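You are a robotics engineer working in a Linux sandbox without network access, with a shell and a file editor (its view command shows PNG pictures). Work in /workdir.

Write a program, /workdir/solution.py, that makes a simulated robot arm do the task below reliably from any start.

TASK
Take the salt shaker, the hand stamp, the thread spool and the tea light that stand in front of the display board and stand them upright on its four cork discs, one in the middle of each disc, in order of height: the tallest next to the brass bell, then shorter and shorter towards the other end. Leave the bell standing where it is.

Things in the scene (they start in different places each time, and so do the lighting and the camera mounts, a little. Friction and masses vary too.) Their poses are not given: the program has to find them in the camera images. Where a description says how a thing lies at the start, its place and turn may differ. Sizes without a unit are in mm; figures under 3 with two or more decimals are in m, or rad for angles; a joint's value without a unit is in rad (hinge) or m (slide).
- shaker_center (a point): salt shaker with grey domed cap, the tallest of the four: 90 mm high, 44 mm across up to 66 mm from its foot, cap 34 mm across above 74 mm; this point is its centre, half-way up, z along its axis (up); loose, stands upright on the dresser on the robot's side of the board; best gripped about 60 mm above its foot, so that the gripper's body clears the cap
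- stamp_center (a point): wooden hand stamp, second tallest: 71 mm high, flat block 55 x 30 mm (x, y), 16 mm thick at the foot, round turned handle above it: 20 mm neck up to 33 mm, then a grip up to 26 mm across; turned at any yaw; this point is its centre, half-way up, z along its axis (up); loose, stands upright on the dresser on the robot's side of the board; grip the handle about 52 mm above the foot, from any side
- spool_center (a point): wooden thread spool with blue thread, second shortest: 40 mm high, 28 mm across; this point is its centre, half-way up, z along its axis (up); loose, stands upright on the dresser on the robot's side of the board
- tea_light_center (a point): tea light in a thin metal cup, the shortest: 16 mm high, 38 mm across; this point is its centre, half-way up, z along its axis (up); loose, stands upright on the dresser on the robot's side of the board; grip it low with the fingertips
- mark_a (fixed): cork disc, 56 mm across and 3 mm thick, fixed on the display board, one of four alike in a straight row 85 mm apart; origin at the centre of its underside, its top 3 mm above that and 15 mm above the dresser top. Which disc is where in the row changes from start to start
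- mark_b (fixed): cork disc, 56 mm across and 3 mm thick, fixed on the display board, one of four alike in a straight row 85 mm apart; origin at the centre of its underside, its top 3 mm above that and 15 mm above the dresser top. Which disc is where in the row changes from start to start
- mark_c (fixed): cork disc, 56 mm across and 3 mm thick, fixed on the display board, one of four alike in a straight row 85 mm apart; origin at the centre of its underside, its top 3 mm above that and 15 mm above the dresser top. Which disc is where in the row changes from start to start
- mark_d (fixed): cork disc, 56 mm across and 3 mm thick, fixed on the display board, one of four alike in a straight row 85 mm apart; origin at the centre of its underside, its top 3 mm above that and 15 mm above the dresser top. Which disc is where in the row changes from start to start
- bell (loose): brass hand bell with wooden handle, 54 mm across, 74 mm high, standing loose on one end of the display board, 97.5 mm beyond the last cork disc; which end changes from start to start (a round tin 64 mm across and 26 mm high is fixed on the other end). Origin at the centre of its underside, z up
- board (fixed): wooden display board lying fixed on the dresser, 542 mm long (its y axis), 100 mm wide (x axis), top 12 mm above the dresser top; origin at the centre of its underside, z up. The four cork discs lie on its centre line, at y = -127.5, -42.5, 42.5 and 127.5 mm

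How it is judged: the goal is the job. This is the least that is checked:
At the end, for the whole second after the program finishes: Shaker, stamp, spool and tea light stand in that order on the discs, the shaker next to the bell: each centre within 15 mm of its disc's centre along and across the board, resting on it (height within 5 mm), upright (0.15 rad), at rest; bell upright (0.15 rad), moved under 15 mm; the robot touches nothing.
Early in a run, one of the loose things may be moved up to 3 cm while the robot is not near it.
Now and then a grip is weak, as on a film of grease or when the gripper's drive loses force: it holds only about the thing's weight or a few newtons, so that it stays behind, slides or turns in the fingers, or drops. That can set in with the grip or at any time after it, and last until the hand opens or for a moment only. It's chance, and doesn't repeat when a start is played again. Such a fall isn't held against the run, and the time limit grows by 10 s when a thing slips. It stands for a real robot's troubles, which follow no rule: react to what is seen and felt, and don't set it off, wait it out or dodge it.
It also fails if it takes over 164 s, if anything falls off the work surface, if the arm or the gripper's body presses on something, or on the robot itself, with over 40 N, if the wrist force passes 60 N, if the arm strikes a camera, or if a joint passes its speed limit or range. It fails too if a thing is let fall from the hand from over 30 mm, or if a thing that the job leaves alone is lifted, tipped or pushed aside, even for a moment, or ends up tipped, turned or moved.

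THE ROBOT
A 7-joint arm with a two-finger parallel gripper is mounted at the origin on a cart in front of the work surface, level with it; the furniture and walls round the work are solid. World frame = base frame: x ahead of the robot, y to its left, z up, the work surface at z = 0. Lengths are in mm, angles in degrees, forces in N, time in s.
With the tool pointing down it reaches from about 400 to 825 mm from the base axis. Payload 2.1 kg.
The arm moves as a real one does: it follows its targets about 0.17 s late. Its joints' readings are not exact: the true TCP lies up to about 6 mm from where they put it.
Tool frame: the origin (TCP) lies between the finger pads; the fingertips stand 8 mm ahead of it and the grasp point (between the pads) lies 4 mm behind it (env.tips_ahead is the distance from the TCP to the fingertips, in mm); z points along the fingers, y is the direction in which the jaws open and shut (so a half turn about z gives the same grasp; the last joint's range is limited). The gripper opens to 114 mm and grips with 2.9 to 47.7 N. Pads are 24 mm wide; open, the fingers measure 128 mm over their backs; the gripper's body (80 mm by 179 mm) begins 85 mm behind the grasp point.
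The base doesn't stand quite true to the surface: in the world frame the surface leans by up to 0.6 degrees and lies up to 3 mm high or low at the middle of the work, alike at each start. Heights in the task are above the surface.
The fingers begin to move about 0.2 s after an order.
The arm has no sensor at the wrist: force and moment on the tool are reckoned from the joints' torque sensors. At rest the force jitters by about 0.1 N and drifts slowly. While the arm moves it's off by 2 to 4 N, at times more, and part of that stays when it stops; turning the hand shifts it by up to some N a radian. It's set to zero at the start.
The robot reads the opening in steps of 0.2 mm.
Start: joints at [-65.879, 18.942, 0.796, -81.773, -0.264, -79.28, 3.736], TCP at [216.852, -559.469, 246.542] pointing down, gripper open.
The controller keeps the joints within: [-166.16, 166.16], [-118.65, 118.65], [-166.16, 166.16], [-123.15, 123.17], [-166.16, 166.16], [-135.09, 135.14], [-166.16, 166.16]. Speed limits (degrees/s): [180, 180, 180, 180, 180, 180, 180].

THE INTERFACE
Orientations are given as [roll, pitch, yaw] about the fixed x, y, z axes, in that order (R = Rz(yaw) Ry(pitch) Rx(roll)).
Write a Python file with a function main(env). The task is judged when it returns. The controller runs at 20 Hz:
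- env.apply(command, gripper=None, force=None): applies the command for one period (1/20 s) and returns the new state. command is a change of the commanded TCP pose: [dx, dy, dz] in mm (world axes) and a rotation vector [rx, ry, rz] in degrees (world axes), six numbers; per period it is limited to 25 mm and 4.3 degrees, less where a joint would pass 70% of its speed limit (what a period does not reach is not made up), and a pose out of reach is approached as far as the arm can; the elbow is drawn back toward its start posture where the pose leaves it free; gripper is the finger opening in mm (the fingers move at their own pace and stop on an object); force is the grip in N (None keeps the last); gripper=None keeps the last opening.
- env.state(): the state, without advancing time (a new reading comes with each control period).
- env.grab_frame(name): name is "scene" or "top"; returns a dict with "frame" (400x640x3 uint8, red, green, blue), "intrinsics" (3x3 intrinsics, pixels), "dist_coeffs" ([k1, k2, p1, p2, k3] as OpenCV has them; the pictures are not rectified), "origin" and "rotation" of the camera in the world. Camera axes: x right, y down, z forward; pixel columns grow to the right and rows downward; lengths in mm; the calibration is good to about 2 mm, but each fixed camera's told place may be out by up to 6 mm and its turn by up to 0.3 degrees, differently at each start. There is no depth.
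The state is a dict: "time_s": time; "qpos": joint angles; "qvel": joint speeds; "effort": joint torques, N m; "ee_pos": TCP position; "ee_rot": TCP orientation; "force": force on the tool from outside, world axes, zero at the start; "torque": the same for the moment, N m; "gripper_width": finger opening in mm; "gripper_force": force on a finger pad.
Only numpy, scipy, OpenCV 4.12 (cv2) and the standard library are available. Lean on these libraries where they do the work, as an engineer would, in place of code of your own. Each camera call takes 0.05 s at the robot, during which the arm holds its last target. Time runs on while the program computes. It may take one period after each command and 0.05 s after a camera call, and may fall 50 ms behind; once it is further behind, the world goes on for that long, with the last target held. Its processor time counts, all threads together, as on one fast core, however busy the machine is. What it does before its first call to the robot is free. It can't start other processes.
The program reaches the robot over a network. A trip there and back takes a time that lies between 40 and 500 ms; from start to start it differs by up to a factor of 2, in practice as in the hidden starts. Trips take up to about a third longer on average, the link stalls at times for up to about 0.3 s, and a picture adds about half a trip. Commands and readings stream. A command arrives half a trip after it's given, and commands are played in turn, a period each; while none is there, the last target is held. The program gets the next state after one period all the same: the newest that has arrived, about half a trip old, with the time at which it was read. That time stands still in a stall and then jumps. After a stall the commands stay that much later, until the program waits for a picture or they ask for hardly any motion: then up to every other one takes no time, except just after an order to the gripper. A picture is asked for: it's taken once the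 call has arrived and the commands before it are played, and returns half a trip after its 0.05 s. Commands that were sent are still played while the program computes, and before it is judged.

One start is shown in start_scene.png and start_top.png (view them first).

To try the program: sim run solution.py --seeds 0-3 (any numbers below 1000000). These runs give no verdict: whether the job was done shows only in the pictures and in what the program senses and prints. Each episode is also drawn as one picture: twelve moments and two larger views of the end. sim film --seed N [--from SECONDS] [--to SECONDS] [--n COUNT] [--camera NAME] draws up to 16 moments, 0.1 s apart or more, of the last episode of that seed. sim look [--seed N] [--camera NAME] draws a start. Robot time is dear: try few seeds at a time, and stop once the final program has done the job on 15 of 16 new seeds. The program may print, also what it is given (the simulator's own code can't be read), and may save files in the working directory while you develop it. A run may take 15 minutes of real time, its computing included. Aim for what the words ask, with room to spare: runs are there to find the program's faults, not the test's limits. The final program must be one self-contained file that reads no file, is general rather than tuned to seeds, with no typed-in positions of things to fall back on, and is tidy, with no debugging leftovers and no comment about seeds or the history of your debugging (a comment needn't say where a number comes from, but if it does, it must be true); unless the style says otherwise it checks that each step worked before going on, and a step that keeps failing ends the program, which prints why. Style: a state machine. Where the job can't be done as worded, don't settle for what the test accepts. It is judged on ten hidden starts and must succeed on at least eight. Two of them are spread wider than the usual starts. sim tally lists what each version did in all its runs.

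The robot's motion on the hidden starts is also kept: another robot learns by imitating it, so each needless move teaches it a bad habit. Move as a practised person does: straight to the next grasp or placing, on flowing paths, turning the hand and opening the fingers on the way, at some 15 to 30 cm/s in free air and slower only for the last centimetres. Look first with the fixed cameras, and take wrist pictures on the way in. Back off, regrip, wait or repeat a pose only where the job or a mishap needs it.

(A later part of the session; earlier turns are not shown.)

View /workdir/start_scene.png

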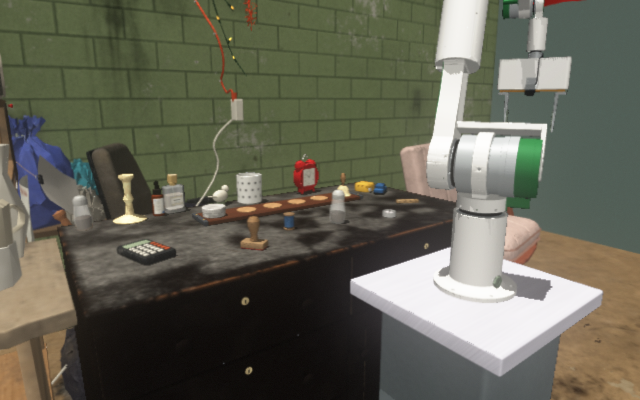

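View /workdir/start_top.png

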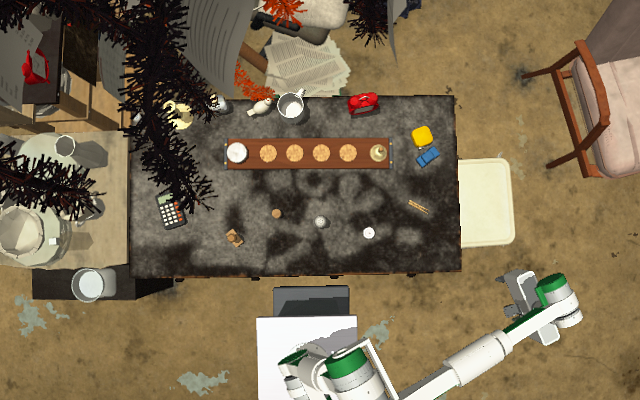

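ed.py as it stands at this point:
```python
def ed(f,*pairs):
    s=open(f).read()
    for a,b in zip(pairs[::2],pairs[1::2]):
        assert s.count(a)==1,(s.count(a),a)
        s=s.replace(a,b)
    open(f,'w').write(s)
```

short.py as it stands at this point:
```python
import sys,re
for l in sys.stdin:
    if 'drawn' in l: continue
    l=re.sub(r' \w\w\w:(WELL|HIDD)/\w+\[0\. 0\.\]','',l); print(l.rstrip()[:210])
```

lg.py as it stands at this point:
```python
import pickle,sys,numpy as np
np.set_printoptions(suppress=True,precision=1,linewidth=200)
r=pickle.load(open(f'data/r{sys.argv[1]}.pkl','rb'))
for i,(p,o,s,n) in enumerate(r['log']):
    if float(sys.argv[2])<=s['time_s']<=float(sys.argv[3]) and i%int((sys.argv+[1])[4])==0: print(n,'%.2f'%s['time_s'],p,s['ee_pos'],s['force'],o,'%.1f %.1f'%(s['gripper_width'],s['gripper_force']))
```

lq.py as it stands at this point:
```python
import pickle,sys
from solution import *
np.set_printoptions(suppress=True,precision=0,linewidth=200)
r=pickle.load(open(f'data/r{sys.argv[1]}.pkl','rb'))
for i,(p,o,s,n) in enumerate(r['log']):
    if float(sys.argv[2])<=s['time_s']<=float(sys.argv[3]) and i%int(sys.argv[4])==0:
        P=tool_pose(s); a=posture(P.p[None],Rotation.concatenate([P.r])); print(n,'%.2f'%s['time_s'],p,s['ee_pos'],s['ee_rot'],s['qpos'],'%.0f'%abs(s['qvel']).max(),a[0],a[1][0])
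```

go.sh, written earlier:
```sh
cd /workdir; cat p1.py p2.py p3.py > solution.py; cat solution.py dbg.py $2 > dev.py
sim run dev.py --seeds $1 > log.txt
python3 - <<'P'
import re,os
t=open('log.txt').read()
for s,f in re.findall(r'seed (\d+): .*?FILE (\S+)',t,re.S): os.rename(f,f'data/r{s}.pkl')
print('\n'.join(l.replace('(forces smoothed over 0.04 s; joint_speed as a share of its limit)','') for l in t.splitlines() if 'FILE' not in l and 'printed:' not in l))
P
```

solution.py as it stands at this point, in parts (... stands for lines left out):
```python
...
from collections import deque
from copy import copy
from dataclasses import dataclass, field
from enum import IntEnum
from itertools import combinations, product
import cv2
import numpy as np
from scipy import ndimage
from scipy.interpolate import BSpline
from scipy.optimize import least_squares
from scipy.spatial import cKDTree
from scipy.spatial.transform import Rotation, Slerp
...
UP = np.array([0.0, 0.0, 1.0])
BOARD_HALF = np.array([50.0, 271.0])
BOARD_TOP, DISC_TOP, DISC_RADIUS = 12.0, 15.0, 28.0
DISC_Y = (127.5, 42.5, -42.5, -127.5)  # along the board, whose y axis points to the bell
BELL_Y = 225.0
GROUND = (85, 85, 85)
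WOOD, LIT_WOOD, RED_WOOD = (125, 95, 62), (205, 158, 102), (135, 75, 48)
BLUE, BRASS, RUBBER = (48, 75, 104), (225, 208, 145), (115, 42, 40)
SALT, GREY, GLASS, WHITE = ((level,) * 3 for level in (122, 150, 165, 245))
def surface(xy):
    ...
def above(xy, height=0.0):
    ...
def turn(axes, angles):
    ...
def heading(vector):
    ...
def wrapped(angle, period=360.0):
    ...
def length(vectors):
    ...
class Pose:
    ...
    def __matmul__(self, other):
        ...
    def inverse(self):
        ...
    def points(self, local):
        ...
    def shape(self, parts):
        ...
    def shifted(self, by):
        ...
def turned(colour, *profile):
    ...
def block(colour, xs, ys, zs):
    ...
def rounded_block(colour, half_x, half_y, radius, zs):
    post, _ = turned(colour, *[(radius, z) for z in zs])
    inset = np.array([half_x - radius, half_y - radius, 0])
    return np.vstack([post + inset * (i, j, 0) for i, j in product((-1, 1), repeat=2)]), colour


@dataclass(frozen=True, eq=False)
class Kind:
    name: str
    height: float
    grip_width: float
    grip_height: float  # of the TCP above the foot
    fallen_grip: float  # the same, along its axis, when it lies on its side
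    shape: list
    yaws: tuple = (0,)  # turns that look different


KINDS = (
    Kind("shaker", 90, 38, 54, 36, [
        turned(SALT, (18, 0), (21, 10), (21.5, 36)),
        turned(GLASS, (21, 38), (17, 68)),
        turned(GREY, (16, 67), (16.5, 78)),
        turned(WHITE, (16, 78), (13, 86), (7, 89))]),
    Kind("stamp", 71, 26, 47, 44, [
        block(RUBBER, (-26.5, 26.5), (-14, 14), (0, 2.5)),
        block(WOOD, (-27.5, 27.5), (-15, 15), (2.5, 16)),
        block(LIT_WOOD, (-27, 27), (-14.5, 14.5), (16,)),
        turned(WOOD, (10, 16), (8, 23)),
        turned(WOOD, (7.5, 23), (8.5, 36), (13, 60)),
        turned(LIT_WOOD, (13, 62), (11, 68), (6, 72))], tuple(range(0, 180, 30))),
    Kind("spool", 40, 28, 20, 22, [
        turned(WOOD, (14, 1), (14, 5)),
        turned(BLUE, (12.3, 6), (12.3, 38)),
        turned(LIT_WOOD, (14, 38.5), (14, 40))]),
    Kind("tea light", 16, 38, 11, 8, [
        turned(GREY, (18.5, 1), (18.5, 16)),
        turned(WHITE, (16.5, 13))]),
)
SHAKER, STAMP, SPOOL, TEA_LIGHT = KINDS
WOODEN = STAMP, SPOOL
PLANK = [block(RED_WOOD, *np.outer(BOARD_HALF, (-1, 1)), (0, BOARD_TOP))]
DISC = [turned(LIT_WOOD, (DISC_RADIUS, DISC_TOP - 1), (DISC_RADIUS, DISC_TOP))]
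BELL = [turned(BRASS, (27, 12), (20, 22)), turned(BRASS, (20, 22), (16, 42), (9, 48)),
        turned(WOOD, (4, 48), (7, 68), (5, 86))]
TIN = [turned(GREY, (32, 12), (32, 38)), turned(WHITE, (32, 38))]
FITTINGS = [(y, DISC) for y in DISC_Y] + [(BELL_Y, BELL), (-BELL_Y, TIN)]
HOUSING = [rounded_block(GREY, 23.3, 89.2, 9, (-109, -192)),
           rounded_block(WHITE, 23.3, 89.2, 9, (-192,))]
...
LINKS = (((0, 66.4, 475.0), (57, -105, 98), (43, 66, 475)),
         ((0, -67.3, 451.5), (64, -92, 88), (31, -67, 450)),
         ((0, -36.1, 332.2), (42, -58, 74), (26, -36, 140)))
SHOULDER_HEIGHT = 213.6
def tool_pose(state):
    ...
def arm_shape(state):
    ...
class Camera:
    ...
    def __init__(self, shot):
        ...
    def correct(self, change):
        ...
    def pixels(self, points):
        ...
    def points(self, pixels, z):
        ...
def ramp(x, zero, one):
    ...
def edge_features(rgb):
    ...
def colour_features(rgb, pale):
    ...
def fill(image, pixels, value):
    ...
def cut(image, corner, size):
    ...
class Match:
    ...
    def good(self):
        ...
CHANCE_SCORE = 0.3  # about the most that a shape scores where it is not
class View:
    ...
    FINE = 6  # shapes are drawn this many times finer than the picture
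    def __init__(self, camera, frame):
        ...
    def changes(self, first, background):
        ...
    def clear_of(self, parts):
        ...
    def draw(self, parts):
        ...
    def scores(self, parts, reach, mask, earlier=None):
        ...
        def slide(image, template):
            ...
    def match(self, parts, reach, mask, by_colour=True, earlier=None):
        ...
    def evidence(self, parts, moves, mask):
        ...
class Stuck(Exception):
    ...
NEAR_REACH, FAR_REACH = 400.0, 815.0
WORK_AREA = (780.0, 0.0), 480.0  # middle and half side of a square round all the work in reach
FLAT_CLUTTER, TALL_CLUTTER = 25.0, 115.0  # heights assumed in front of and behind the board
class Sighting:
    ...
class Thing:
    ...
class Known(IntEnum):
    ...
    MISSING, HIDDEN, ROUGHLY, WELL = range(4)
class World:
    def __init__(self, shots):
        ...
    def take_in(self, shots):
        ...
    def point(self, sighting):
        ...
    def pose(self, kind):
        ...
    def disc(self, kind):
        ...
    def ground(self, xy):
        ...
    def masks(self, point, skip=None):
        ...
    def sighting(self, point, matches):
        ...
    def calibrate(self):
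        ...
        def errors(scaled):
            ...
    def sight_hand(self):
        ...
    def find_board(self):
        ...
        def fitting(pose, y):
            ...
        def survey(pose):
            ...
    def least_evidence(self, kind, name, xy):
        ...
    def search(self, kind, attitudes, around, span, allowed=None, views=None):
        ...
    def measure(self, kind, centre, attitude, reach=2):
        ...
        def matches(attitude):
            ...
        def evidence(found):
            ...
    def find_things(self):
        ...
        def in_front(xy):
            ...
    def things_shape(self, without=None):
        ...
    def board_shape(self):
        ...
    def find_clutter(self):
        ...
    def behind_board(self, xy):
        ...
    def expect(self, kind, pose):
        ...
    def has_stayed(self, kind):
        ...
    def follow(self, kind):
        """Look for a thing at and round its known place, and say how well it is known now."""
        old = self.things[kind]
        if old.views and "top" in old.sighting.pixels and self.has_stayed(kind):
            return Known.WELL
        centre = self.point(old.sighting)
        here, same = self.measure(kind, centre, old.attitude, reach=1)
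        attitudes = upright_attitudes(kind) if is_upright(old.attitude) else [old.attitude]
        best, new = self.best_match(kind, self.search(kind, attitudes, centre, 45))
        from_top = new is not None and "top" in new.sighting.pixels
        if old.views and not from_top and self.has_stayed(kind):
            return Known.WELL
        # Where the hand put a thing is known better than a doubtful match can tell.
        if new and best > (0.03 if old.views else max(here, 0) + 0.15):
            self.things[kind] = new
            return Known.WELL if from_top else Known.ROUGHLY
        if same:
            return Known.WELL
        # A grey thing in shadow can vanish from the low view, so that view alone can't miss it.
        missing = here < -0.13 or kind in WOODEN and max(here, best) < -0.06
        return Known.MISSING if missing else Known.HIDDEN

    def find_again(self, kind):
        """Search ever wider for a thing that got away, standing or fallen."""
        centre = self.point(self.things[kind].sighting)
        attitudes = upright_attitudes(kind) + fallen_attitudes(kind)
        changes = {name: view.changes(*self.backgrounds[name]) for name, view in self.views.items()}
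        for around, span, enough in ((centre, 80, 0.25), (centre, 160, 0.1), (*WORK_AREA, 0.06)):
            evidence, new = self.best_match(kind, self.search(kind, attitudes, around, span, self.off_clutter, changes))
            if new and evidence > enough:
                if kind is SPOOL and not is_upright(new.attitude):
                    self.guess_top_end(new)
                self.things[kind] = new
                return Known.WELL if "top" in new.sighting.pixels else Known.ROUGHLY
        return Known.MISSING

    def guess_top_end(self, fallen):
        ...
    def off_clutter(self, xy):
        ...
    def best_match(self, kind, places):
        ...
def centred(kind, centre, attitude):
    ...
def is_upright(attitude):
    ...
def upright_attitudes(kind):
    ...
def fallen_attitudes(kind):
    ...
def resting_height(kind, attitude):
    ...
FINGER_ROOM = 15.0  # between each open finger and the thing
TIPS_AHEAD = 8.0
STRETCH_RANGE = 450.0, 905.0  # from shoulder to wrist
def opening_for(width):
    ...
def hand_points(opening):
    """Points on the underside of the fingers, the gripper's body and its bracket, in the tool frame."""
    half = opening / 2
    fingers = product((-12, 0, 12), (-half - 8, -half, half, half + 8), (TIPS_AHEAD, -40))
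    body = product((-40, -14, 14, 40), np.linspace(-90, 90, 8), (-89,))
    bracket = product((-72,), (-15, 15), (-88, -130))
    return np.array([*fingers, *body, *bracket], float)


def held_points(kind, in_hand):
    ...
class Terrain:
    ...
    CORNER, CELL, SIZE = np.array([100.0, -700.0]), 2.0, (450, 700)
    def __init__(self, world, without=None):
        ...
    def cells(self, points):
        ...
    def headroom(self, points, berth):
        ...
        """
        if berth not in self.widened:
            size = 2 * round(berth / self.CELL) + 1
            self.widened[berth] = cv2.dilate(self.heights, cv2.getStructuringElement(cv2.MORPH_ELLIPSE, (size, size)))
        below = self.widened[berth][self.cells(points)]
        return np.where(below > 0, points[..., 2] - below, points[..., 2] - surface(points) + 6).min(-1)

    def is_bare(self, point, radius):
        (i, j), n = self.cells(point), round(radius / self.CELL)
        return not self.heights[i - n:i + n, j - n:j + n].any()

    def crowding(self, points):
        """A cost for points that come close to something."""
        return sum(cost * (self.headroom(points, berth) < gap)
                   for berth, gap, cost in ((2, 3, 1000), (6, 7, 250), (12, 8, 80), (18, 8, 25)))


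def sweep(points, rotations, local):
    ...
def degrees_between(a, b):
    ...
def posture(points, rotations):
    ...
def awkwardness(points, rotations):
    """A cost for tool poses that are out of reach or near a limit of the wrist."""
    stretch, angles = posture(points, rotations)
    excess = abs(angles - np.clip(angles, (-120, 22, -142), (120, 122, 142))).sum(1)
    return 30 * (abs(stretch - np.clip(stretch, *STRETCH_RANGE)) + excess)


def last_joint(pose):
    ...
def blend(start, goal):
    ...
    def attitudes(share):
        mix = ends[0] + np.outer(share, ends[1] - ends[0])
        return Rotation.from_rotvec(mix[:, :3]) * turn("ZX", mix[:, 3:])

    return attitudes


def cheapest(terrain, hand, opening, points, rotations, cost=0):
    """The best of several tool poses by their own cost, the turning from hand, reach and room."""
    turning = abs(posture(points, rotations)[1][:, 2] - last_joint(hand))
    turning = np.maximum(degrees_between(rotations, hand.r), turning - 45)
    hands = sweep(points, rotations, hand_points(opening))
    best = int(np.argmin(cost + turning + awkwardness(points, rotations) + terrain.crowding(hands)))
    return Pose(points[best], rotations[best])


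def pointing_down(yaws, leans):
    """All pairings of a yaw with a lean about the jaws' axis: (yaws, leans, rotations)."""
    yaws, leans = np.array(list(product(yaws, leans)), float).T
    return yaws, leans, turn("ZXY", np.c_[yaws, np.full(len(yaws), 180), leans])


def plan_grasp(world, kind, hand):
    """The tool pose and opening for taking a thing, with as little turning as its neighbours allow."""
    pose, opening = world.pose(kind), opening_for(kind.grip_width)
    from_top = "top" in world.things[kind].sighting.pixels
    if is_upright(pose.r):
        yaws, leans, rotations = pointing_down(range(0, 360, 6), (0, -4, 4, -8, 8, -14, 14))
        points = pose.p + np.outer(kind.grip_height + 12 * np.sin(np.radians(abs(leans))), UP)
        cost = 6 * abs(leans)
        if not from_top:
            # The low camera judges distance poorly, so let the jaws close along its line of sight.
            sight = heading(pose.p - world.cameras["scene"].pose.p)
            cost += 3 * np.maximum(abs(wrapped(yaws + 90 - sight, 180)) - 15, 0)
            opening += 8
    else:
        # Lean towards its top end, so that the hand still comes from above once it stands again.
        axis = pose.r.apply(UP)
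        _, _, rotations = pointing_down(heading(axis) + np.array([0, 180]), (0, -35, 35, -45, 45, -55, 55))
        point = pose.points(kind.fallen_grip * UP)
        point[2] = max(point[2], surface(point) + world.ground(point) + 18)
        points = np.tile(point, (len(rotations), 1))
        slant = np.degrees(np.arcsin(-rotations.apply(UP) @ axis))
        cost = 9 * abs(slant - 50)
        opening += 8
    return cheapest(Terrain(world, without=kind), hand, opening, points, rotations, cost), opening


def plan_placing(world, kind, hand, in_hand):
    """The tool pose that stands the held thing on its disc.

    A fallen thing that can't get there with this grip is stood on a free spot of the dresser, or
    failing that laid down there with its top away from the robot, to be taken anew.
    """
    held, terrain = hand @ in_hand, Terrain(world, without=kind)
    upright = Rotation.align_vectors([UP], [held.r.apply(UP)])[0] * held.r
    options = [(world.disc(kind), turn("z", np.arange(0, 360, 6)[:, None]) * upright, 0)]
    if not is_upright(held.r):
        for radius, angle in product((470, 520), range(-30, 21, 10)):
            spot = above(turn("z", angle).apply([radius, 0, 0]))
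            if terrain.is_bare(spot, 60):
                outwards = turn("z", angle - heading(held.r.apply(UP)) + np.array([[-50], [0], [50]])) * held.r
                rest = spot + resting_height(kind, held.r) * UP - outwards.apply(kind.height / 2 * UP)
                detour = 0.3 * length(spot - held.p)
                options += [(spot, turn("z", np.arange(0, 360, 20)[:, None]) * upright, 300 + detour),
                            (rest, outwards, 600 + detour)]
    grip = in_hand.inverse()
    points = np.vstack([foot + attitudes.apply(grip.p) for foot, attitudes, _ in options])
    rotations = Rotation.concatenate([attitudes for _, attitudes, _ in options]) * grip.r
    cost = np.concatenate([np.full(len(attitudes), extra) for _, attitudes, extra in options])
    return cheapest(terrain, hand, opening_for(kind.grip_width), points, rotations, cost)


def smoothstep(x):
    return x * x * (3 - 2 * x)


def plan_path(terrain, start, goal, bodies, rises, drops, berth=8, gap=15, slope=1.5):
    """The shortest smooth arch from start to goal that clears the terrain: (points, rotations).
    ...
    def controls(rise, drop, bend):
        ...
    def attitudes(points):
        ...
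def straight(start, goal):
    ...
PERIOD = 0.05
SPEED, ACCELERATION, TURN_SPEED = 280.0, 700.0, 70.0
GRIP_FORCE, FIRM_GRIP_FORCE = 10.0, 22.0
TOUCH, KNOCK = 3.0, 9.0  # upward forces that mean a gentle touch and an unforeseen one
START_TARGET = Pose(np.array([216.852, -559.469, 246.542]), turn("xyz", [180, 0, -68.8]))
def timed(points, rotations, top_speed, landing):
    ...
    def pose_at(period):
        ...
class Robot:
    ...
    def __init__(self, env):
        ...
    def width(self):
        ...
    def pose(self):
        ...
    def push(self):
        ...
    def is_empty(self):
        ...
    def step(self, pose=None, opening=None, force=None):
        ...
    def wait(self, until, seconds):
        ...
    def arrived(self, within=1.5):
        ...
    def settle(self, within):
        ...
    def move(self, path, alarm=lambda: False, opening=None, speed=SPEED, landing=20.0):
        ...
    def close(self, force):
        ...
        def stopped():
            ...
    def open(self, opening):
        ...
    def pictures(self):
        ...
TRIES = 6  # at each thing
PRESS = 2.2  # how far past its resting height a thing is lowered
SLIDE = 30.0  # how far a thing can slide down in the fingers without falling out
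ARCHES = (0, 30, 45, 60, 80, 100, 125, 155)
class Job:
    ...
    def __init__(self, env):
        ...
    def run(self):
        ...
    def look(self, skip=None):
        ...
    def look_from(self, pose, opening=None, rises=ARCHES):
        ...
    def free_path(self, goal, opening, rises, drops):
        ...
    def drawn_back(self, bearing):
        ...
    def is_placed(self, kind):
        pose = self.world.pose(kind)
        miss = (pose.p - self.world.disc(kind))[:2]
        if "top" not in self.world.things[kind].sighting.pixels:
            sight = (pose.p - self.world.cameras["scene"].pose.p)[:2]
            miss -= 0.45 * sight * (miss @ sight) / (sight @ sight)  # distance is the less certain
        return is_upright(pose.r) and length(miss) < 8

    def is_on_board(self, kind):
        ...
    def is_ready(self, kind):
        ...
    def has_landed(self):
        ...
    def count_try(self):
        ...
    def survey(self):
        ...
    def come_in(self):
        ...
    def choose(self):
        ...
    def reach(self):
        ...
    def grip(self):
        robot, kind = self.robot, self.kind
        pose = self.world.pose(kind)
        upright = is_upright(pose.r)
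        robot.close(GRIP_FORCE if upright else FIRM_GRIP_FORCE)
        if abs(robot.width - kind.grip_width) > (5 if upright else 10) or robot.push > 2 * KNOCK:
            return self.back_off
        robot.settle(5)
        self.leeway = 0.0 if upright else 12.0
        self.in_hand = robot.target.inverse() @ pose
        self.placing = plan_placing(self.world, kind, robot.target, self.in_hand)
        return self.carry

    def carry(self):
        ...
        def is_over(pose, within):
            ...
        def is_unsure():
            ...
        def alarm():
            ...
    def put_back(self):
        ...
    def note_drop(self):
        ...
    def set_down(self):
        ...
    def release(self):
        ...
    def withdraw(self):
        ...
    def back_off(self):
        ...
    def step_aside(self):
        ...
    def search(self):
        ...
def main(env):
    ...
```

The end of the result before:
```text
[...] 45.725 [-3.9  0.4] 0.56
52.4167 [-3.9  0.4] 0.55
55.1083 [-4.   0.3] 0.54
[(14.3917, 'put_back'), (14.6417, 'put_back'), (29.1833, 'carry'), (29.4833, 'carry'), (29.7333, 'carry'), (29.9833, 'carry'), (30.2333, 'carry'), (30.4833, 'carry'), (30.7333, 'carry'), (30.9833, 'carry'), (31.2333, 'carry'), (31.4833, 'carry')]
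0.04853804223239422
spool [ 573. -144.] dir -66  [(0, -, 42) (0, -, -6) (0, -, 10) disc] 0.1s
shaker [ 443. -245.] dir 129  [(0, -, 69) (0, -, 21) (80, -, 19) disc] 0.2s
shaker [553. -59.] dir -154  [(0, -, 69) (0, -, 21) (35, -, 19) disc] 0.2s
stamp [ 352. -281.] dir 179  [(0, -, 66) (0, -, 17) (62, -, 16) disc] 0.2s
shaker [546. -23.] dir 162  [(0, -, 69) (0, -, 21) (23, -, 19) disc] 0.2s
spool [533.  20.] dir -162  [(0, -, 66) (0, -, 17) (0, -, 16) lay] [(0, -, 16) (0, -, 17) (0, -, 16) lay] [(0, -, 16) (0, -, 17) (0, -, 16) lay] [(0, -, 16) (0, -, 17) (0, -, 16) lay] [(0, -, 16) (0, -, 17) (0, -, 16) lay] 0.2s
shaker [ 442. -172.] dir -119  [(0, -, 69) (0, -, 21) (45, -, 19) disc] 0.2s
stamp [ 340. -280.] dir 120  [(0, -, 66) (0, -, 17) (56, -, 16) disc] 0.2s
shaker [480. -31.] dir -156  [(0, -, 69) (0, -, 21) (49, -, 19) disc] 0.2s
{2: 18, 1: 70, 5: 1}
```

```bash
cd /workdir; python3 - <<'E'
from ed import ed
ed('p3.py',"""    best = int(np.argmin(cost + turning + awkwardness(points, rotations) + terrain.crowding(hands)))
    return Pose(points[best], rotations[best])
""","""    cost = cost + turning + awkwardness(points, rotations) + terrain.crowding(hands)
    best, best_cost = None, np.inf
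    for index in np.argsort(cost):
        if cost[index] >= best_cost:
            break
        pose = Pose(points[index], rotations[int(index)])
        total = cost[index] + strain_between(hand, pose)
        if total < best_cost:
            best, best_cost = pose, total
    return best
""",
"def cheapest(",'''def strain_between(start, goal):
    """The worst awkwardness on a plain swing round the base from one tool pose to another."""
    share = np.linspace(0.15, 0.85, 8)
    points = start.p + np.outer(share, goal.p - start.p) + 40 * UP
    radii = np.interp(share, (0, 1), (length(start.p[:2]), length(goal.p[:2])))
    points[:, :2] *= (radii / length(points[:, :2]))[:, None]
    return awkwardness(points, blend(start, goal)(share)).max()


def cheapest(''',
"""        return sum(cost * (self.headroom(points, berth) < gap)
                   for berth, gap, cost in ((2, 3, 1000), (6, 7, 250), (12, 8, 80), (18, 8, 25)))
""","""        overlap = np.maximum(-self.headroom(points, 2), 0)
        return 100 * overlap + sum(cost * (self.headroom(points, berth) < gap)
                                   for berth, gap, cost in ((2, 3, 1500), (6, 7, 250), (12, 8, 80), (18, 8, 25)))
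""",
"""        point = pose.points(kind.fallen_grip * UP)
        point[2] = max(point[2], surface(point) + world.ground(point) + 18)
        points = np.tile(point, (len(rotations), 1))
""","""        if kind is SPOOL:  # short enough to be taken by its ends, if it has rolled up against something
            rotations = Rotation.concatenate([rotations, pointing_down(heading(axis) + np.array([90, 270]), (0,))[2]])
        point = pose.points(kind.fallen_grip * UP)
        point[2] = max(point[2], surface(point) + world.ground(point) + 18)
        raised = np.repeat((0, 5), len(rotations))
        points, rotations = point + np.outer(raised, UP), Rotation.concatenate([rotations, rotations])
""","cost = 9 * abs(slant - 50)","cost = 9 * abs(slant - 50) + 80 * raised",
"""                options += [(spot, turn("z", np.arange(0, 360, 20)[:, None]) * upright, 300 + detour),
                            (rest, outwards, 600 + detour)]
""","""                options.append((spot, turn("z", np.arange(0, 360, 20)[:, None]) * upright, 300 + detour))
                if not slanted:
                    options.append((rest, outwards, 400 + detour))
""","        for radius, angle in product((470, 520), range(-30, 21, 10)):","        slanted = abs(in_hand.r.apply(UP)[2]) > 0.4\n        for radius, angle in product((450, 490, 530), range(-30, 21, 10)):",
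"(5 if upright else 10)","(5 if upright else 14)")
ed('p1.py',"40, 28, 20, 22,","40, 28, 20, 21,")
E
cat p1.py p2.py p3.py > solution.py; sed -i 's/range(90)/range(180)/' t8.py; python3 t8.py | sed 's/np.//g;s/False_/-/g'
cat > hook7.py <<'E'

def hook(job,cur):
    # test only: stand the thing on a free spot, then nudge it over towards the robot with shut fingers
    choose=Job.choose; st={}
    def tip(self):
        r,w=self.robot,self.world
        if 'k' not in st: st['k']=max((SHAKER,STAMP),key=lambda k:length(w.pose(k).p)-300*(w.pose(k).p[1]>150)-300*(min(length(w.pose(k).p-w.pose(o).p) for o in KINDS if o is not k)<120))
        nxt=choose(self); k=st['k']
        if self.kind is not k or 'done' in st or nxt!=self.reach: return nxt
        st['done']=1; self.reach(); self.grip(); home=r.target; b=heading(home.p)
        R=turn('ZXY',[b-50,180,0]); R=max((R*turn('y',s*(33 if k is SHAKER else 58)) for s in(-1,1)),key=lambda R:R.apply(UP)@home.p)
        r.move(straight(home,home.shifted(30*UP))); r.move(straight(r.target,Pose(r.target.p,R))); r.move(straight(r.target,Pose(home.p+8*UP,R)),speed=40); r.settle(3)
        print('  TIPPED',k.name,'towards',(r.target@self.in_hand).r.apply(UP),r.state['qpos'])
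        r.step(opening=70); r.wait(lambda:False,.8); r.move(straight(r.target,r.target.shifted(100*UP)),speed=100)
        w.expect(k,home@self.in_hand); return self.step_aside
    tip.__name__='choose'; Job.choose=tip
E
f(){ python3 short.py | grep -vE "^ +look.*\]$|release" | sed 's/ look.*cal\[[^]]*\]//'; }
bash go.sh 38 hook4.py | f;  bash go.sh 42,51 hook7.py | f
```

```text
stamp [503. 204.] dir 158  [(0, -, 66) (0, -, 18) (0, -, 16) lay] [(0, -, 16) (0, -, 18) (0, -, 16) lay] [(0, -, 16) (0, -, 18) (0, -, 16) lay] [(0, -, 16) (0, -, 18) (0, -, 16) lay] [(0, -, 16) (0, -, 18) (0, -, 16) lay] 0.3s
spool [533.  20.] dir -162  [(0, -, 66) (0, -, 17) (0, -, 16) lay] [(0, -, 16) (0, -, 17) (0, -, 16) lay] [(0, -, 16) (0, -, 17) (0, -, 16) lay] [(0, -, 16) (0, -, 17) (0, -, 16) lay] [(0, -, 16) (0, -, 17) (0, -, 16) lay] 0.2s
spool [454.  47.] dir -146  [(0, -, 66) (0, -, 17) (0, -, 16) lay] [(0, -, 16) (0, -, 17) (0, -, 16) lay] [(0, -, 16) (0, -, 17) (0, -, 16) lay] [(0, -, 16) (0, -, 17) (0, -, 16) lay] [(0, -, 16) (0, -, 17) (0, -, 16) lay] 0.2s
spool [505.  47.] dir 135  [(0, -, 66) (0, -, 17) (0, -, 16) lay] [(0, -, 16) (0, -, 17) (0, -, 16) lay] [(0, -, 16) (0, -, 17) (0, -, 16) lay] [(0, -, 16) (0, -, 17) (0, -, 16) lay] [(0, -, 16) (0, -, 17) (0, -, 16) lay] 0.3s
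stamp [523.  42.] dir -105  [(0, -, 66) (0, -, 18) (0, -, 16) lay] [(0, -, 16) (0, -, 18) (0, -, 16) lay] [(0, -, 16) (0, -, 18) (0, -, 16) lay] [(0, -, 16) (0, -, 12) (0, -, 11) lay] [(0, -, 11) (0, -, 11) (0, -, 10) disc] 0.4s
stamp [ 499. -196.] dir 121  [(0, -, 66) (0, -, 18) (0, -, 16) lay] [(0, -, 16) (0, -, 18) (0, -, 16) lay] [(0, -, 16) (0, -, 18) (0, -, 16) lay] [(0, -, 16) (0, -, 11) (0, -, 10) disc] 0.6s
shaker [541.   0.] dir 80  [(0, -, 19) (0, -, 6) (25, -, -38) stand] [(25, -, -55) (0, -, 53) (0, -, 52) disc] 0.7s
spool [534.  96.] dir 170  [(0, -, 66) (0, -, 17) (0, -, 16) lay] [(0, -, 16) (0, -, 17) (0, -, 16) lay] [(0, -, 16) (0, -, 17) (0, -, 16) lay] [(0, -, 16) (0, -, 17) (0, -, 16) lay] [(0, -, 16) (0, -, 17) (0, -, 16) lay] 0.2s
{2: 48, 1: 115, 5: 6, 3: 9, 4: 1}
seed 38: ran (60.51 s, 3.55 s of it while the program computed)
  peaks : {'wrist_N': 16.16, 'joint_speed': 0.48}
    9.6 spool w 27.7/27.7 dz -0.2 tgt -2.2 push 3.7  sta:ROUG/s[22.8 -9. ]
      TIPPED shaker towards [-0.6  0.2  0.8]
    18.8 >> step_aside shaker w 70.0 [ 466.7 -279.6  150.5]
    21.8 >> search shaker w 67.9 [430.   -9.7 140. ]
      find_again shaker WELL [ 462.5 -287.8   24.3] axis [-0.9  0.3 -0.1] ['top', 'scene'] 0.2s
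    27.6 >> put_back shaker w 41.4 [ 425.6 -273.5   32.8]
    29.0 >> back_off shaker w 41.4 [ 429.2 -275.7   30.5]
    30.0 >> step_aside shaker w 67.9 [ 427.8 -276.5   95.6]
     LYING
    32.1 >> search shaker w 67.9 [429.8 -14.4 140.6]
      find_again shaker WELL [ 463.2 -288.4   24.3] axis [-0.9  0.3 -0.1] ['top', 'scene'] 0.2s
    39.7 shaker w 41.6/41.6 dz -0.1 tgt -4.6 push 4.1 LYING sta:WELL/ts[ 1.6 -0.3]
    45.8 stamp w 25.3/25.3 dz -0.7 tgt -2.2 push 3.3 LYING tea:ROUG/s[-0.2  0.2]
    52.6 >> put_back shaker w 41.6 [ 457.6 -256.2   30.6]
    54.0 >> back_off shaker w 41.6 [ 457.5 -256.5   30.4]
    55.3 >> step_aside shaker w 67.9 [ 457.3 -255.9   98.1]
     LYING
    58.1 >> search shaker w 67.9 [426.9  29.3 139.6]
      find_again shaker WELL [ 458.7 -222.    24.2] axis [ 0.1 -1.  -0.1] ['top', 'scene'] 0.2s
    STUCK the shaker is not on its disc after 6 tries shaker 67.932 59.0167
    final ts[-214. -175.] s[1.2 1.1] s[2.4 2. ] s[-123.4 -107.7]
    bell px 0.0 0.1
1 run
seed 42: ran (52.26 s, 3.09 s of it while the program computed)
  peaks : {'wrist_N': 8.44, 'joint_speed': 0.29}
    10.2 spool w 27.7/27.7 dz -0.9 tgt -2.2 push 3.1  sta:WELL/ts[-26.5   8.1]
      TIPPED shaker towards [-0.1  0.5  0.8] [  12.1   26.5  -24.7 -113.2  -36.   -35.3   97.5]
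    19.1 >> step_aside shaker w 70.0 [ 518.1 -276.4  148.9]
    21.7 >> search shaker w 67.9 [429.7  14.5 140. ]
      find_again shaker WELL [ 514.9 -269.4   24.1] axis [-0.1  1.  -0.1] ['top', 'scene'] 0.2s
    31.4 shaker w 41.0/41.0 dz -6.1 tgt -10.0 push 3.8 
    36.0 >> put_back stamp w 25.5 [379.9 168.2  53.7]
    41.5 stamp w 24.7/24.7 dz -0.7 tgt -2.2 push 3.9 
    47.2 tea light w 36.7/36.7 dz 0.1 tgt -2.2 push 3.5 
    final t[-1.9 -1.8] s[2.5 2.5] s[1.6 1.6] ts[1.3 0.1]
    bell px 0.0 0.1
seed 51: stopped at 23.29 s: the arm or the gripper's body pressed on something with over 40 N (gripper body/arm wrist3 on shaker_c1) (23.29 s, 1.93 s of it while the program computed)
  peaks : {'wrist_N': 40.81, 'joint_speed': 0.52}
      TIPPED stamp towards [-0.5  0.7  0.5] [  69.5   48.3  -48.2 -123.   -59.2  -28.1  141.3]
    12.5 >> step_aside stamp w 70.0 [553.9 -19.7 141.9]
    15.5 >> search stamp w 56.1 [379.7 201.7 140. ]
      find_again stamp WELL [583.7  -9.3  16.2] axis [-0.8  0.6 -0. ] ['top'] 0.3s
    23.2 stamp w 22.6/22.6 dz 56.8 tgt 14.8 push 19.0final ts[-169.3   22. ] t[-100.1  105.5] s[-276.   234.1] ts[-259.5   68.6]
    bell px 0.0 0.0
2 run
```

```bash
cd /workdir; python3 lg.py 38 27.0 28.0 2; python3 lg.py 38 52.0 53.0 2; python3 lq.py 51 19 23.4 12; python3 - <<'E'
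from ed import ed
ed('p3.py','''"""Points on the underside of the fingers, the gripper's body and its bracket, in the tool frame."""''','''"""Points on the fingers, the gripper's body, its bracket and the wrist, in the tool frame."""''',
"""    body = product((-40, -14, 14, 40), np.linspace(-90, 90, 8), (-89,))
    bracket = product((-72,), (-15, 15), (-88, -130))
    return np.array([*fingers, *body, *bracket], float)
""","""    underside = product((-14, 14), np.linspace(-90, 90, 9), (-89,))
    sides = product((-40, 40), np.linspace(-90, 90, 9), np.linspace(-89, -195, 5))
    bracket = product((-72,), (-15, 0, 15), (-88, -110, -130))
    wrist = product((-35, 35), (-20, 0, 20), np.linspace(-220, -370, 6))
    return np.array([*fingers, *underside, *sides, *bracket, *wrist], float)
""","(TIPS_AHEAD, -40)","(TIPS_AHEAD, -25, -58)",
"cost = 9 * abs(slant - 50) + 80 * raised","cost = 9 * abs(slant - 50) + 80 * raised + 500 * (slant < 24)",
"TRIES = 6","TRIES = 8")
E
cat p1.py p2.py p3.py > solution.py; sed -i 's/{res}\]/{res} {P.p[:2].round()} {round(wrapped(heading(P.r.apply(UP))-heading(P.p)))}]/' t8.py; python3 t8.py | sed 's/np.//g;s/False_/-/g' | cut -c1-260
```

```text
grip 27.07 [ 428.7 -275.5   22.4] [ 428.4 -275.3   21.5] [-0.3  0.1  1.9] None 41.6 22.1
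carry 27.17 [ 428.7 -275.5   23.3] [ 428.4 -275.4   21.4] [-0.   0.5  2.3] None 41.6 22.0
carry 27.27 [ 428.7 -275.5   30. ] [ 428.5 -275.4   21.4] [-0.2  0.2  0.8] None 41.6 16.5
carry 27.37 [ 428.8 -275.4   38.6] [ 428.5 -275.4   21.7] [ 0.2  1.4 -0.1] None 42.0 3.0
carry 27.47 [ 429.  -275.3   42. ] [ 427.8 -275.2   24.1] [ 0.6  0.3 -0.4] None 42.0 2.9
carry 27.57 [ 429.2 -275.2   43.6] [ 426.1 -274.    29.6] [ 1.2  0.7 -1.9] None 41.4 22.0
put_back 27.67 [ 429.1 -275.2   43.9] [ 425.6 -273.4   35.6] [ 2.1  0.8 -1.2] None 41.4 22.0
put_back 27.77 [ 428.8 -275.4   43.9] [ 426.5 -273.8   39.4] [ 0.6  0.7 -1.2] None 41.4 22.0
put_back 27.87 [ 428.7 -275.5   43.9] [ 427.  -274.1   41.5] [ 1.5  0.8 -0.9] None 41.4 22.0
put_back 27.97 [ 428.7 -275.5   43.9] [ 427.7 -274.4   42.6] [ 0.2  1.  -1.3] None 41.4 22.0
grip 52.06 [ 457.5 -256.3   22.3] [ 457.2 -255.8   21.1] [-0.7 -1.3  0.4] None 41.6 22.1
carry 52.16 [ 457.5 -256.3   23.2] [ 457.2 -255.7   21.1] [-0.5 -1.7  1.1] None 41.6 22.0
carry 52.26 [ 457.6 -256.2   30. ] [ 457.1 -255.9   20.8] [-0.2 -0.8 -0.2] None 42.0 4.6
carry 52.36 [ 458.5 -255.1   39. ] [ 457.1 -256.1   21.3] [-0.2 -0.8 -1.3] None 42.0 3.1
carry 52.46 [ 460.  -253.2   43.3] [ 457.4 -256.4   23.6] [-0.  -1.5 -3. ] None 41.6 22.0
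carry 52.56 [ 461.  -252.    44.8] [ 457.6 -256.2   30.6] [ 0.2 -0.2 -3.5] None 41.6 22.0
put_back 52.66 [ 459.3 -254.1   44.8] [ 458.  -256.2   37.5] [-0.1 -0.1 -2.5] None 41.6 22.0
put_back 52.76 [ 457.5 -256.3   44.8] [ 458.7 -255.4   41.7] [ 0.4 -0.6 -3.9] None 41.6 22.0
put_back 52.86 [ 457.5 -256.3   44.8] [ 460.  -253.3   43.8] [ 0.1 -1.  -3.9] None 41.6 22.0
put_back 52.96 [ 457.5 -256.3   44.8] [ 460.6 -252.2   44.8] [ 0.5 -1.4 -3.8] None 41.6 22.0
grip 19.39 [550.  19.  19.] [550.  19.  19.] [180.  -0. -40.] [  15.   28.  -12. -103.    7.  -50.   40.] 3 [567.] [-0. 50. 42.]
carry 19.99 [550.  19.  32.] [550.  19.  18.] [180.   0. -40.] [  14.   28.  -10. -103.    6.  -50.   41.] 3 [567.] [-0. 50. 42.]
carry 20.54 [574.  -7.  78.] [558.  13.  61.] [-176.   -0.  -44.] [  11.   23.   -9. -102.    7.  -52.   42.] 22 [570.] [ 3. 51. 42.]
carry 21.19 [590. -25.  89.] [581. -17.  84.] [-157.    5.  -65.] [  -2.   17.   -7. -109.   29.  -41.   38.] 45 [518.] [28. 40. 34.]
carry 21.79 [607. -43. 100.] [597. -36.  96.] [-144.   20.  -78.] [ -17.   17.   -2. -114.   58.  -40.   22.] 50 [477.] [61. 39. 16.]
carry 22.39 [628. -67. 112.] [614. -53. 105.] [-135.   46.  -87.] [ -31.   25.    0. -117.   86.  -54.   10.] 33 [453.] [89. 54.  4.]
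carry 22.99 [653. -94.  89.] [637. -84. 114.] [-127.   79.  -89.] [ -42.   40.    5. -114.   98.  -75.   16.] 30 [478.] [101.  78.  12.]
stamp [503. 204.] dir 158  [(0, -, 66) (0, -, 18) (0, -, 16) lay [426.  49.] 53] [(0, -, 16) (0, -, 18) (0, -, 16) lay [426.  49.] 53] [(0, -, 16) (0, -, 18) (0, -, 16) lay [426.  49.] 53] [(0, -, 16) (0, -, 18) (0, -, 16) lay [426.  49.] 53] [(0, -, 16) (0, -
shaker [ 443. -245.] dir 129  [(13, -, 64) (25, -, 15) (26, -, 14) disc [668. 147.] 135] 0.1s
spool [533.  20.] dir -162  [(0, -, 66) (0, -, 17) (0, -, 16) lay [517.  15.] -52] [(0, -, 16) (0, -, 17) (0, -, 16) lay [517.  15.] -52] [(0, -, 16) (0, -, 17) (0, -, 16) lay [517.  15.] -52] [(0, -, 16) (0, -, 17) (0, -, 16) lay [517.  15.] -52] [(0, -, 16) 
spool [454.  47.] dir -146  [(0, -, 66) (0, -, 17) (0, -, 16) lay [437.  15.] -52] [(0, -, 16) (0, -, 17) (0, -, 16) lay [437.  15.] -52] [(0, -, 16) (0, -, 17) (0, -, 16) lay [437.  15.] -52] [(0, -, 16) (0, -, 17) (0, -, 16) lay [437.  15.] -52] [(0, -, 16) 
stamp [523.  42.] dir -105  [(0, -, 66) (0, -, 18) (0, -, 16) lay [496. 114.] -53] [(0, -, 16) (0, -, 18) (0, -, 16) lay [457. 107.] -53] [(0, -, 16) (0, -, 18) (0, -, 16) lay [417. 100.] -53] [(0, -, 16) (0, -, 18) (0, -, 16) lay [417. 100.] -53] [(0, -, 16) 
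spool [ 555. -293.] dir 168  [(8, -, 62) (13, -, 12) (13, -, 11) stand [ 459. -265.] 100] [(0, -, 13) (0, -, 19) (0, -, 18) disc [672. -50.] -19] 0.2s
spool [ 520. -111.] dir -128  [(0, -, 66) (0, -, 17) (0, -, 16) lay [473. -68.] -52] [(0, -, 16) (0, -, 17) (0, -, 16) lay [473. -68.] -52] [(0, -, 16) (0, -, 17) (0, -, 16) lay [473. -68.] -52] [(0, -, 16) (0, -, 17) (0, -, 16) lay [473. -68.] -52] [(0, -, 16
stamp [ 499. -196.] dir 121  [(0, -, 66) (0, -, 18) (0, -, 16) lay [ 469. -198.] 53] [(0, -, 16) (0, -, 18) (0, -, 16) lay [ 431. -185.] 53] [(0, -, 16) (0, -, 18) (0, -, 16) lay [ 393. -171.] 53] [(0, -, 16) (0, -, 12) (0, -, 11) lay [ 358. -237.] 53] [(0, -,
stamp [425. -56.] dir 107  [(11, -, 59) (14, -, 11) (14, -, 10) disc [539.  91.] 85] 0.1s
shaker [456. 190.] dir -123  [(6, -, 64) (18, -, 15) (18, -, 14) disc [637. 162.] -82] 0.1s
shaker [541.   0.] dir 80  [(0, -, 24) (0, -, -17) (0, -, 18) disc [630. 116.] -118] 0.1s
spool [511. -76.] dir 128  [(6, -, 60) (18, -, 12) (18, -, 11) stand [522. -92.] -44] [(0, -, 12) (0, -, 19) (0, -, 18) disc [665.  93.] 143] 0.2s
stamp [ 574. -110.] dir 11  [(0, -, 66) (0, -, 18) (0, -, 16) lay [489. -86.] 0] [(0, -, 16) (0, -, 12) (0, -, 11) lay [489. -86.] 0] [(0, -, 11) (0, -, 12) (0, -, 11) lay [489. -86.] 0] [(0, -, 11) (0, -, 12) (0, -, 11) lay [489. -86.] 0] [(0, -, 11) (0, -, 1
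spool [534.  96.] dir 170  [(0, -, 66) (0, -, 17) (0, -, 16) lay [512.  75.] 52] [(0, -, 16) (0, -, 17) (0, -, 16) lay [512.  75.] 52] [(0, -, 16) (0, -, 17) (0, -, 16) lay [512.  75.] 52] [(0, -, 16) (0, -, 17) (0, -, 16) lay [512.  75.] 52] [(0, -, 16) (0, -
{2: 45, 1: 121, 5: 8, 3: 5}
```

```bash
cd /workdir; python3 - <<'E'
from ed import ed
s=open('p3.py').read()
a=s.index("def plan_grasp("); b=s.index("def smoothstep(")
s=s[:a]+'''def standing_grasps(world, kind, pose):
    """Ways to take an upright thing: (points, rotations, cost). A slight lean helps close to the base."""
    yaws, leans, rotations = pointing_down(range(0, 360, 6), (0, -4, 4, -8, 8, -14, 14))
    points = pose.p + np.outer(kind.grip_height + 12 * np.sin(np.radians(abs(leans))), UP)
    cost = 6 * abs(leans)
    if not world.things[kind].from_top:
        # The low camera judges distance poorly, so let the jaws close along its line of sight.
        sight = heading(pose.p - world.cameras["scene"].pose.p)
        cost += 3 * np.maximum(abs(wrapped(yaws + 90 - sight, 180)) - 15, 0)
    return points, rotations, cost


def fallen_grasps(world, kind, pose):
    """Ways to take a fallen thing, best leaning to its top end so as to come from above once it stands."""
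    axis = pose.r.apply(UP)
    rotations = pointing_down(heading(axis) + np.array([0, 180]), (0, -35, 35, -45, 45, -55, 55))[2]
    if kind is SPOOL:  # short enough to be taken by its ends, if it has rolled up against something
        rotations = Rotation.concatenate([rotations, pointing_down(heading(axis) + np.array([90, 270]), (0,))[2]])
    point = pose.points(kind.fallen_grip * UP)
    point[2] = max(point[2], surface(point) + world.ground(point) + 18)
    raised = np.repeat((0, 5), len(rotations))
    rotations = Rotation.concatenate([rotations, rotations])
    slant = np.degrees(np.arcsin(-rotations.apply(UP) @ axis))
    return point + np.outer(raised, UP), rotations, 9 * abs(slant - 50) + 80 * raised + 200 * (slant < 24)


def plan_grasp(world, kind, hand):
    """The tool pose and opening for taking a thing, with as little turning as its neighbours allow."""
    pose, opening = world.pose(kind), opening_for(kind.grip_width)
    if not (is_upright(pose.r) and world.things[kind].from_top):
        opening += 8
    grasps = standing_grasps if is_upright(pose.r) else fallen_grasps
    return cheapest(Terrain(world, without=kind), hand, opening, *grasps(world, kind, pose)), opening


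def plan_placing(world, kind, hand, in_hand):
    """The tool pose that stands the held thing on its disc.

    A fallen thing that can't get there with this grip is stood on a free spot of the dresser, or
    failing that laid down there so that a better grip can be had.
    """
    held, terrain, opening = hand @ in_hand, Terrain(world, without=kind), opening_for(kind.grip_width)
    upright = Rotation.align_vectors([UP], [held.r.apply(UP)])[0] * held.r
    options = [(Pose(world.disc(kind), turn("z", yaw) * upright), 0) for yaw in range(0, 360, 6)]
    if not is_upright(held.r):
        slanted = abs(in_hand.r.apply(UP)[2]) > 0.4
        spots = [above(turn("z", angle).apply([radius, 0, 0])) for radius in (440, 500) for angle in range(-30, 31, 10)]
        for spot in filter(terrain.is_bare, spots):
            detour = 300 + 0.3 * length(spot - held.p)
            options += [(Pose(spot, turn("z", yaw) * upright), detour) for yaw in range(0, 360, 20)]
            for yaw in () if slanted else (-80, -40, 0, 40, 80):
                attitude = turn("z", heading(spot) + yaw - heading(held.r.apply(UP))) * held.r
                laid = centred(kind, spot + resting_height(kind, attitude) * UP, attitude)
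                points, rotations, cost = fallen_grasps(world, kind, laid)
                options.append((laid, detour + np.min(cost + hindrance(terrain, opening, points, rotations))))
    grip = in_hand.inverse()
    tools = [pose @ grip for pose, _ in options]
    return cheapest(terrain, hand, opening, np.array([tool.p for tool in tools]),
                    Rotation.concatenate([tool.r for tool in tools]), np.array([cost for _, cost in options]))


'''+s[b:]
open('p3.py','w').write(s)
ed('p3.py',"""    hands = sweep(points, rotations, hand_points(opening))
    cost = cost + turning + awkwardness(points, rotations) + terrain.crowding(hands)
""","    cost = cost + turning + hindrance(terrain, opening, points, rotations)\n",
"def cheapest(","""def hindrance(terrain, opening, points, rotations):
    return awkwardness(points, rotations) + terrain.crowding(sweep(points, rotations, hand_points(opening)))


def cheapest(""","def is_bare(self, point, radius):","def is_bare(self, point, radius=60):",
"out of reach or near a limit of the wrist","out of reach, near a limit of the wrist or nearly level",
"    return 30 * (abs(stretch","    excess += 3 * np.maximum(np.degrees(np.arccos(np.clip(-rotations.apply(UP)[:, 2], -1, 1))) - 60, 0)\n    return 30 * (abs(stretch",
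'if "top" not in self.world.things[kind].sighting.pixels:',"if not self.world.things[kind].from_top:")
ed('p2.py',"put there\n","put there\n\n    @property\n    def from_top(self):\n        return \"top\" in self.sighting.pixels\n",
'"top" in old.sighting.pixels','old.from_top','new is not None and "top" in new.sighting.pixels','new is not None and new.from_top','Known.WELL if "top" in new.sighting.pixels','Known.WELL if new.from_top')
E
cat p1.py p2.py p3.py > solution.py; python3 t8.py | sed 's/np.//g;s/False_/-/g' | cut -c1-260
f(){ python3 short.py | grep -vE "^ +look.*\]$|release" | sed 's/ look.*cal\[[^]]*\]//'; }
bash go.sh 38 hook4.py | f;  bash go.sh 51 hook7.py | f
```

```text
spool [ 555. -293.] dir 168  [(8, -, 62) (13, -, 12) (13, -, 11) stand [ 433. -250.] 100] [(0, -, 13) (0, -, 19) (0, -, 18) disc [672. -50.] -19] 0.2s
shaker [541.   0.] dir 80  [(0, -, 24) (0, -, -17) (0, -, 18) disc [630. 116.] -118] 0.1s
{2: 58, 1: 110, 3: 11}
seed 38: ran (63.63 s, 3.9 s of it while the program computed)
  peaks : {'wrist_N': 21.75, 'joint_speed': 0.48}
    9.5 spool w 27.7/27.7 dz -0.2 tgt -2.2 push 4.1  sta:ROUG/s[23.7 -9.6]
      TIPPED shaker towards [-0.6  0.2  0.8]
    18.8 >> step_aside shaker w 70.0 [ 466.7 -279.6  150.5]
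    21.8 >> search shaker w 67.9 [430.   -9.7 140.1]
      find_again shaker WELL [ 462.6 -287.8   24.3] axis [-0.9  0.3 -0.1] ['top', 'scene'] 0.2s
    30.4 shaker w 41.6/41.6 dz -1.1 tgt -6.0 push 5.5 LYING sta:WELL/ts[ 0.7 -0.2]
    36.5 stamp w 25.3/25.3 dz -0.4 tgt -2.2 push 3.5 LYING tea:ROUG/s[-0.1  0. ]
    46.5 shaker w 41.6/41.6 dz -6.1 tgt -10.0 push 3.9 
    51.2 >> put_back tea light w 36.5 [536.8  54.   17.1]
    51.7 >> note_drop tea light w 0.4 [541.1  55.9  35.4]
    51.7 >> step_aside tea light w 0.4 [541.1  55.9  35.4]
    54.2 >> search tea light w 67.9 [348.9 250.9 140.7]
      find_again tea light WELL [538.5  55.    0.7] axis [0. 0. 1.] ['top', 'scene'] 0.1s
    58.8 tea light w 37.1/37.1 dz 0.2 tgt -2.2 push 3.7 
    final t[-1.5  0.4] s[0.1 1.7] s[1.9 2.2] ts[0.4 1.1]
    bell px 0.0 0.1
1 run
seed 51: ran (54.35 s, 3.36 s of it while the program computed)
  peaks : {'wrist_N': 41.93, 'joint_speed': 0.47}
      TIPPED stamp towards [-0.5  0.7  0.5] [  69.9   48.3  -50.4 -122.   -60.5  -30.5  141.1]
    13.8 >> step_aside stamp w 70.0 [553.9 -19.2 141.9]
    16.9 >> search stamp w 56.1 [379.7 201.7 140. ]
      find_again stamp WELL [581.4  23.5  16.2] axis [-0.6 -0.8 -0. ] ['top', 'scene'] 0.3s
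    27.1 stamp w 23.7/23.7 dz 0.9 tgt -5.3 push 3.3 
    32.8 shaker w 36.3/36.3 dz -0.1 tgt -2.2 push 4.8 
    43.1 spool w 27.7/27.9 dz -9.5 tgt -10.0 push 0.3 
    49.3 tea light w 37.1/37.1 dz -0.2 tgt -2.2 push 3.2 
    final ts[ 0.8 -0.5] s[-0.4  3.1] s[1.2 1.7] ts[1.4 0.7]
    bell px 0.0 0.0
1 run
```

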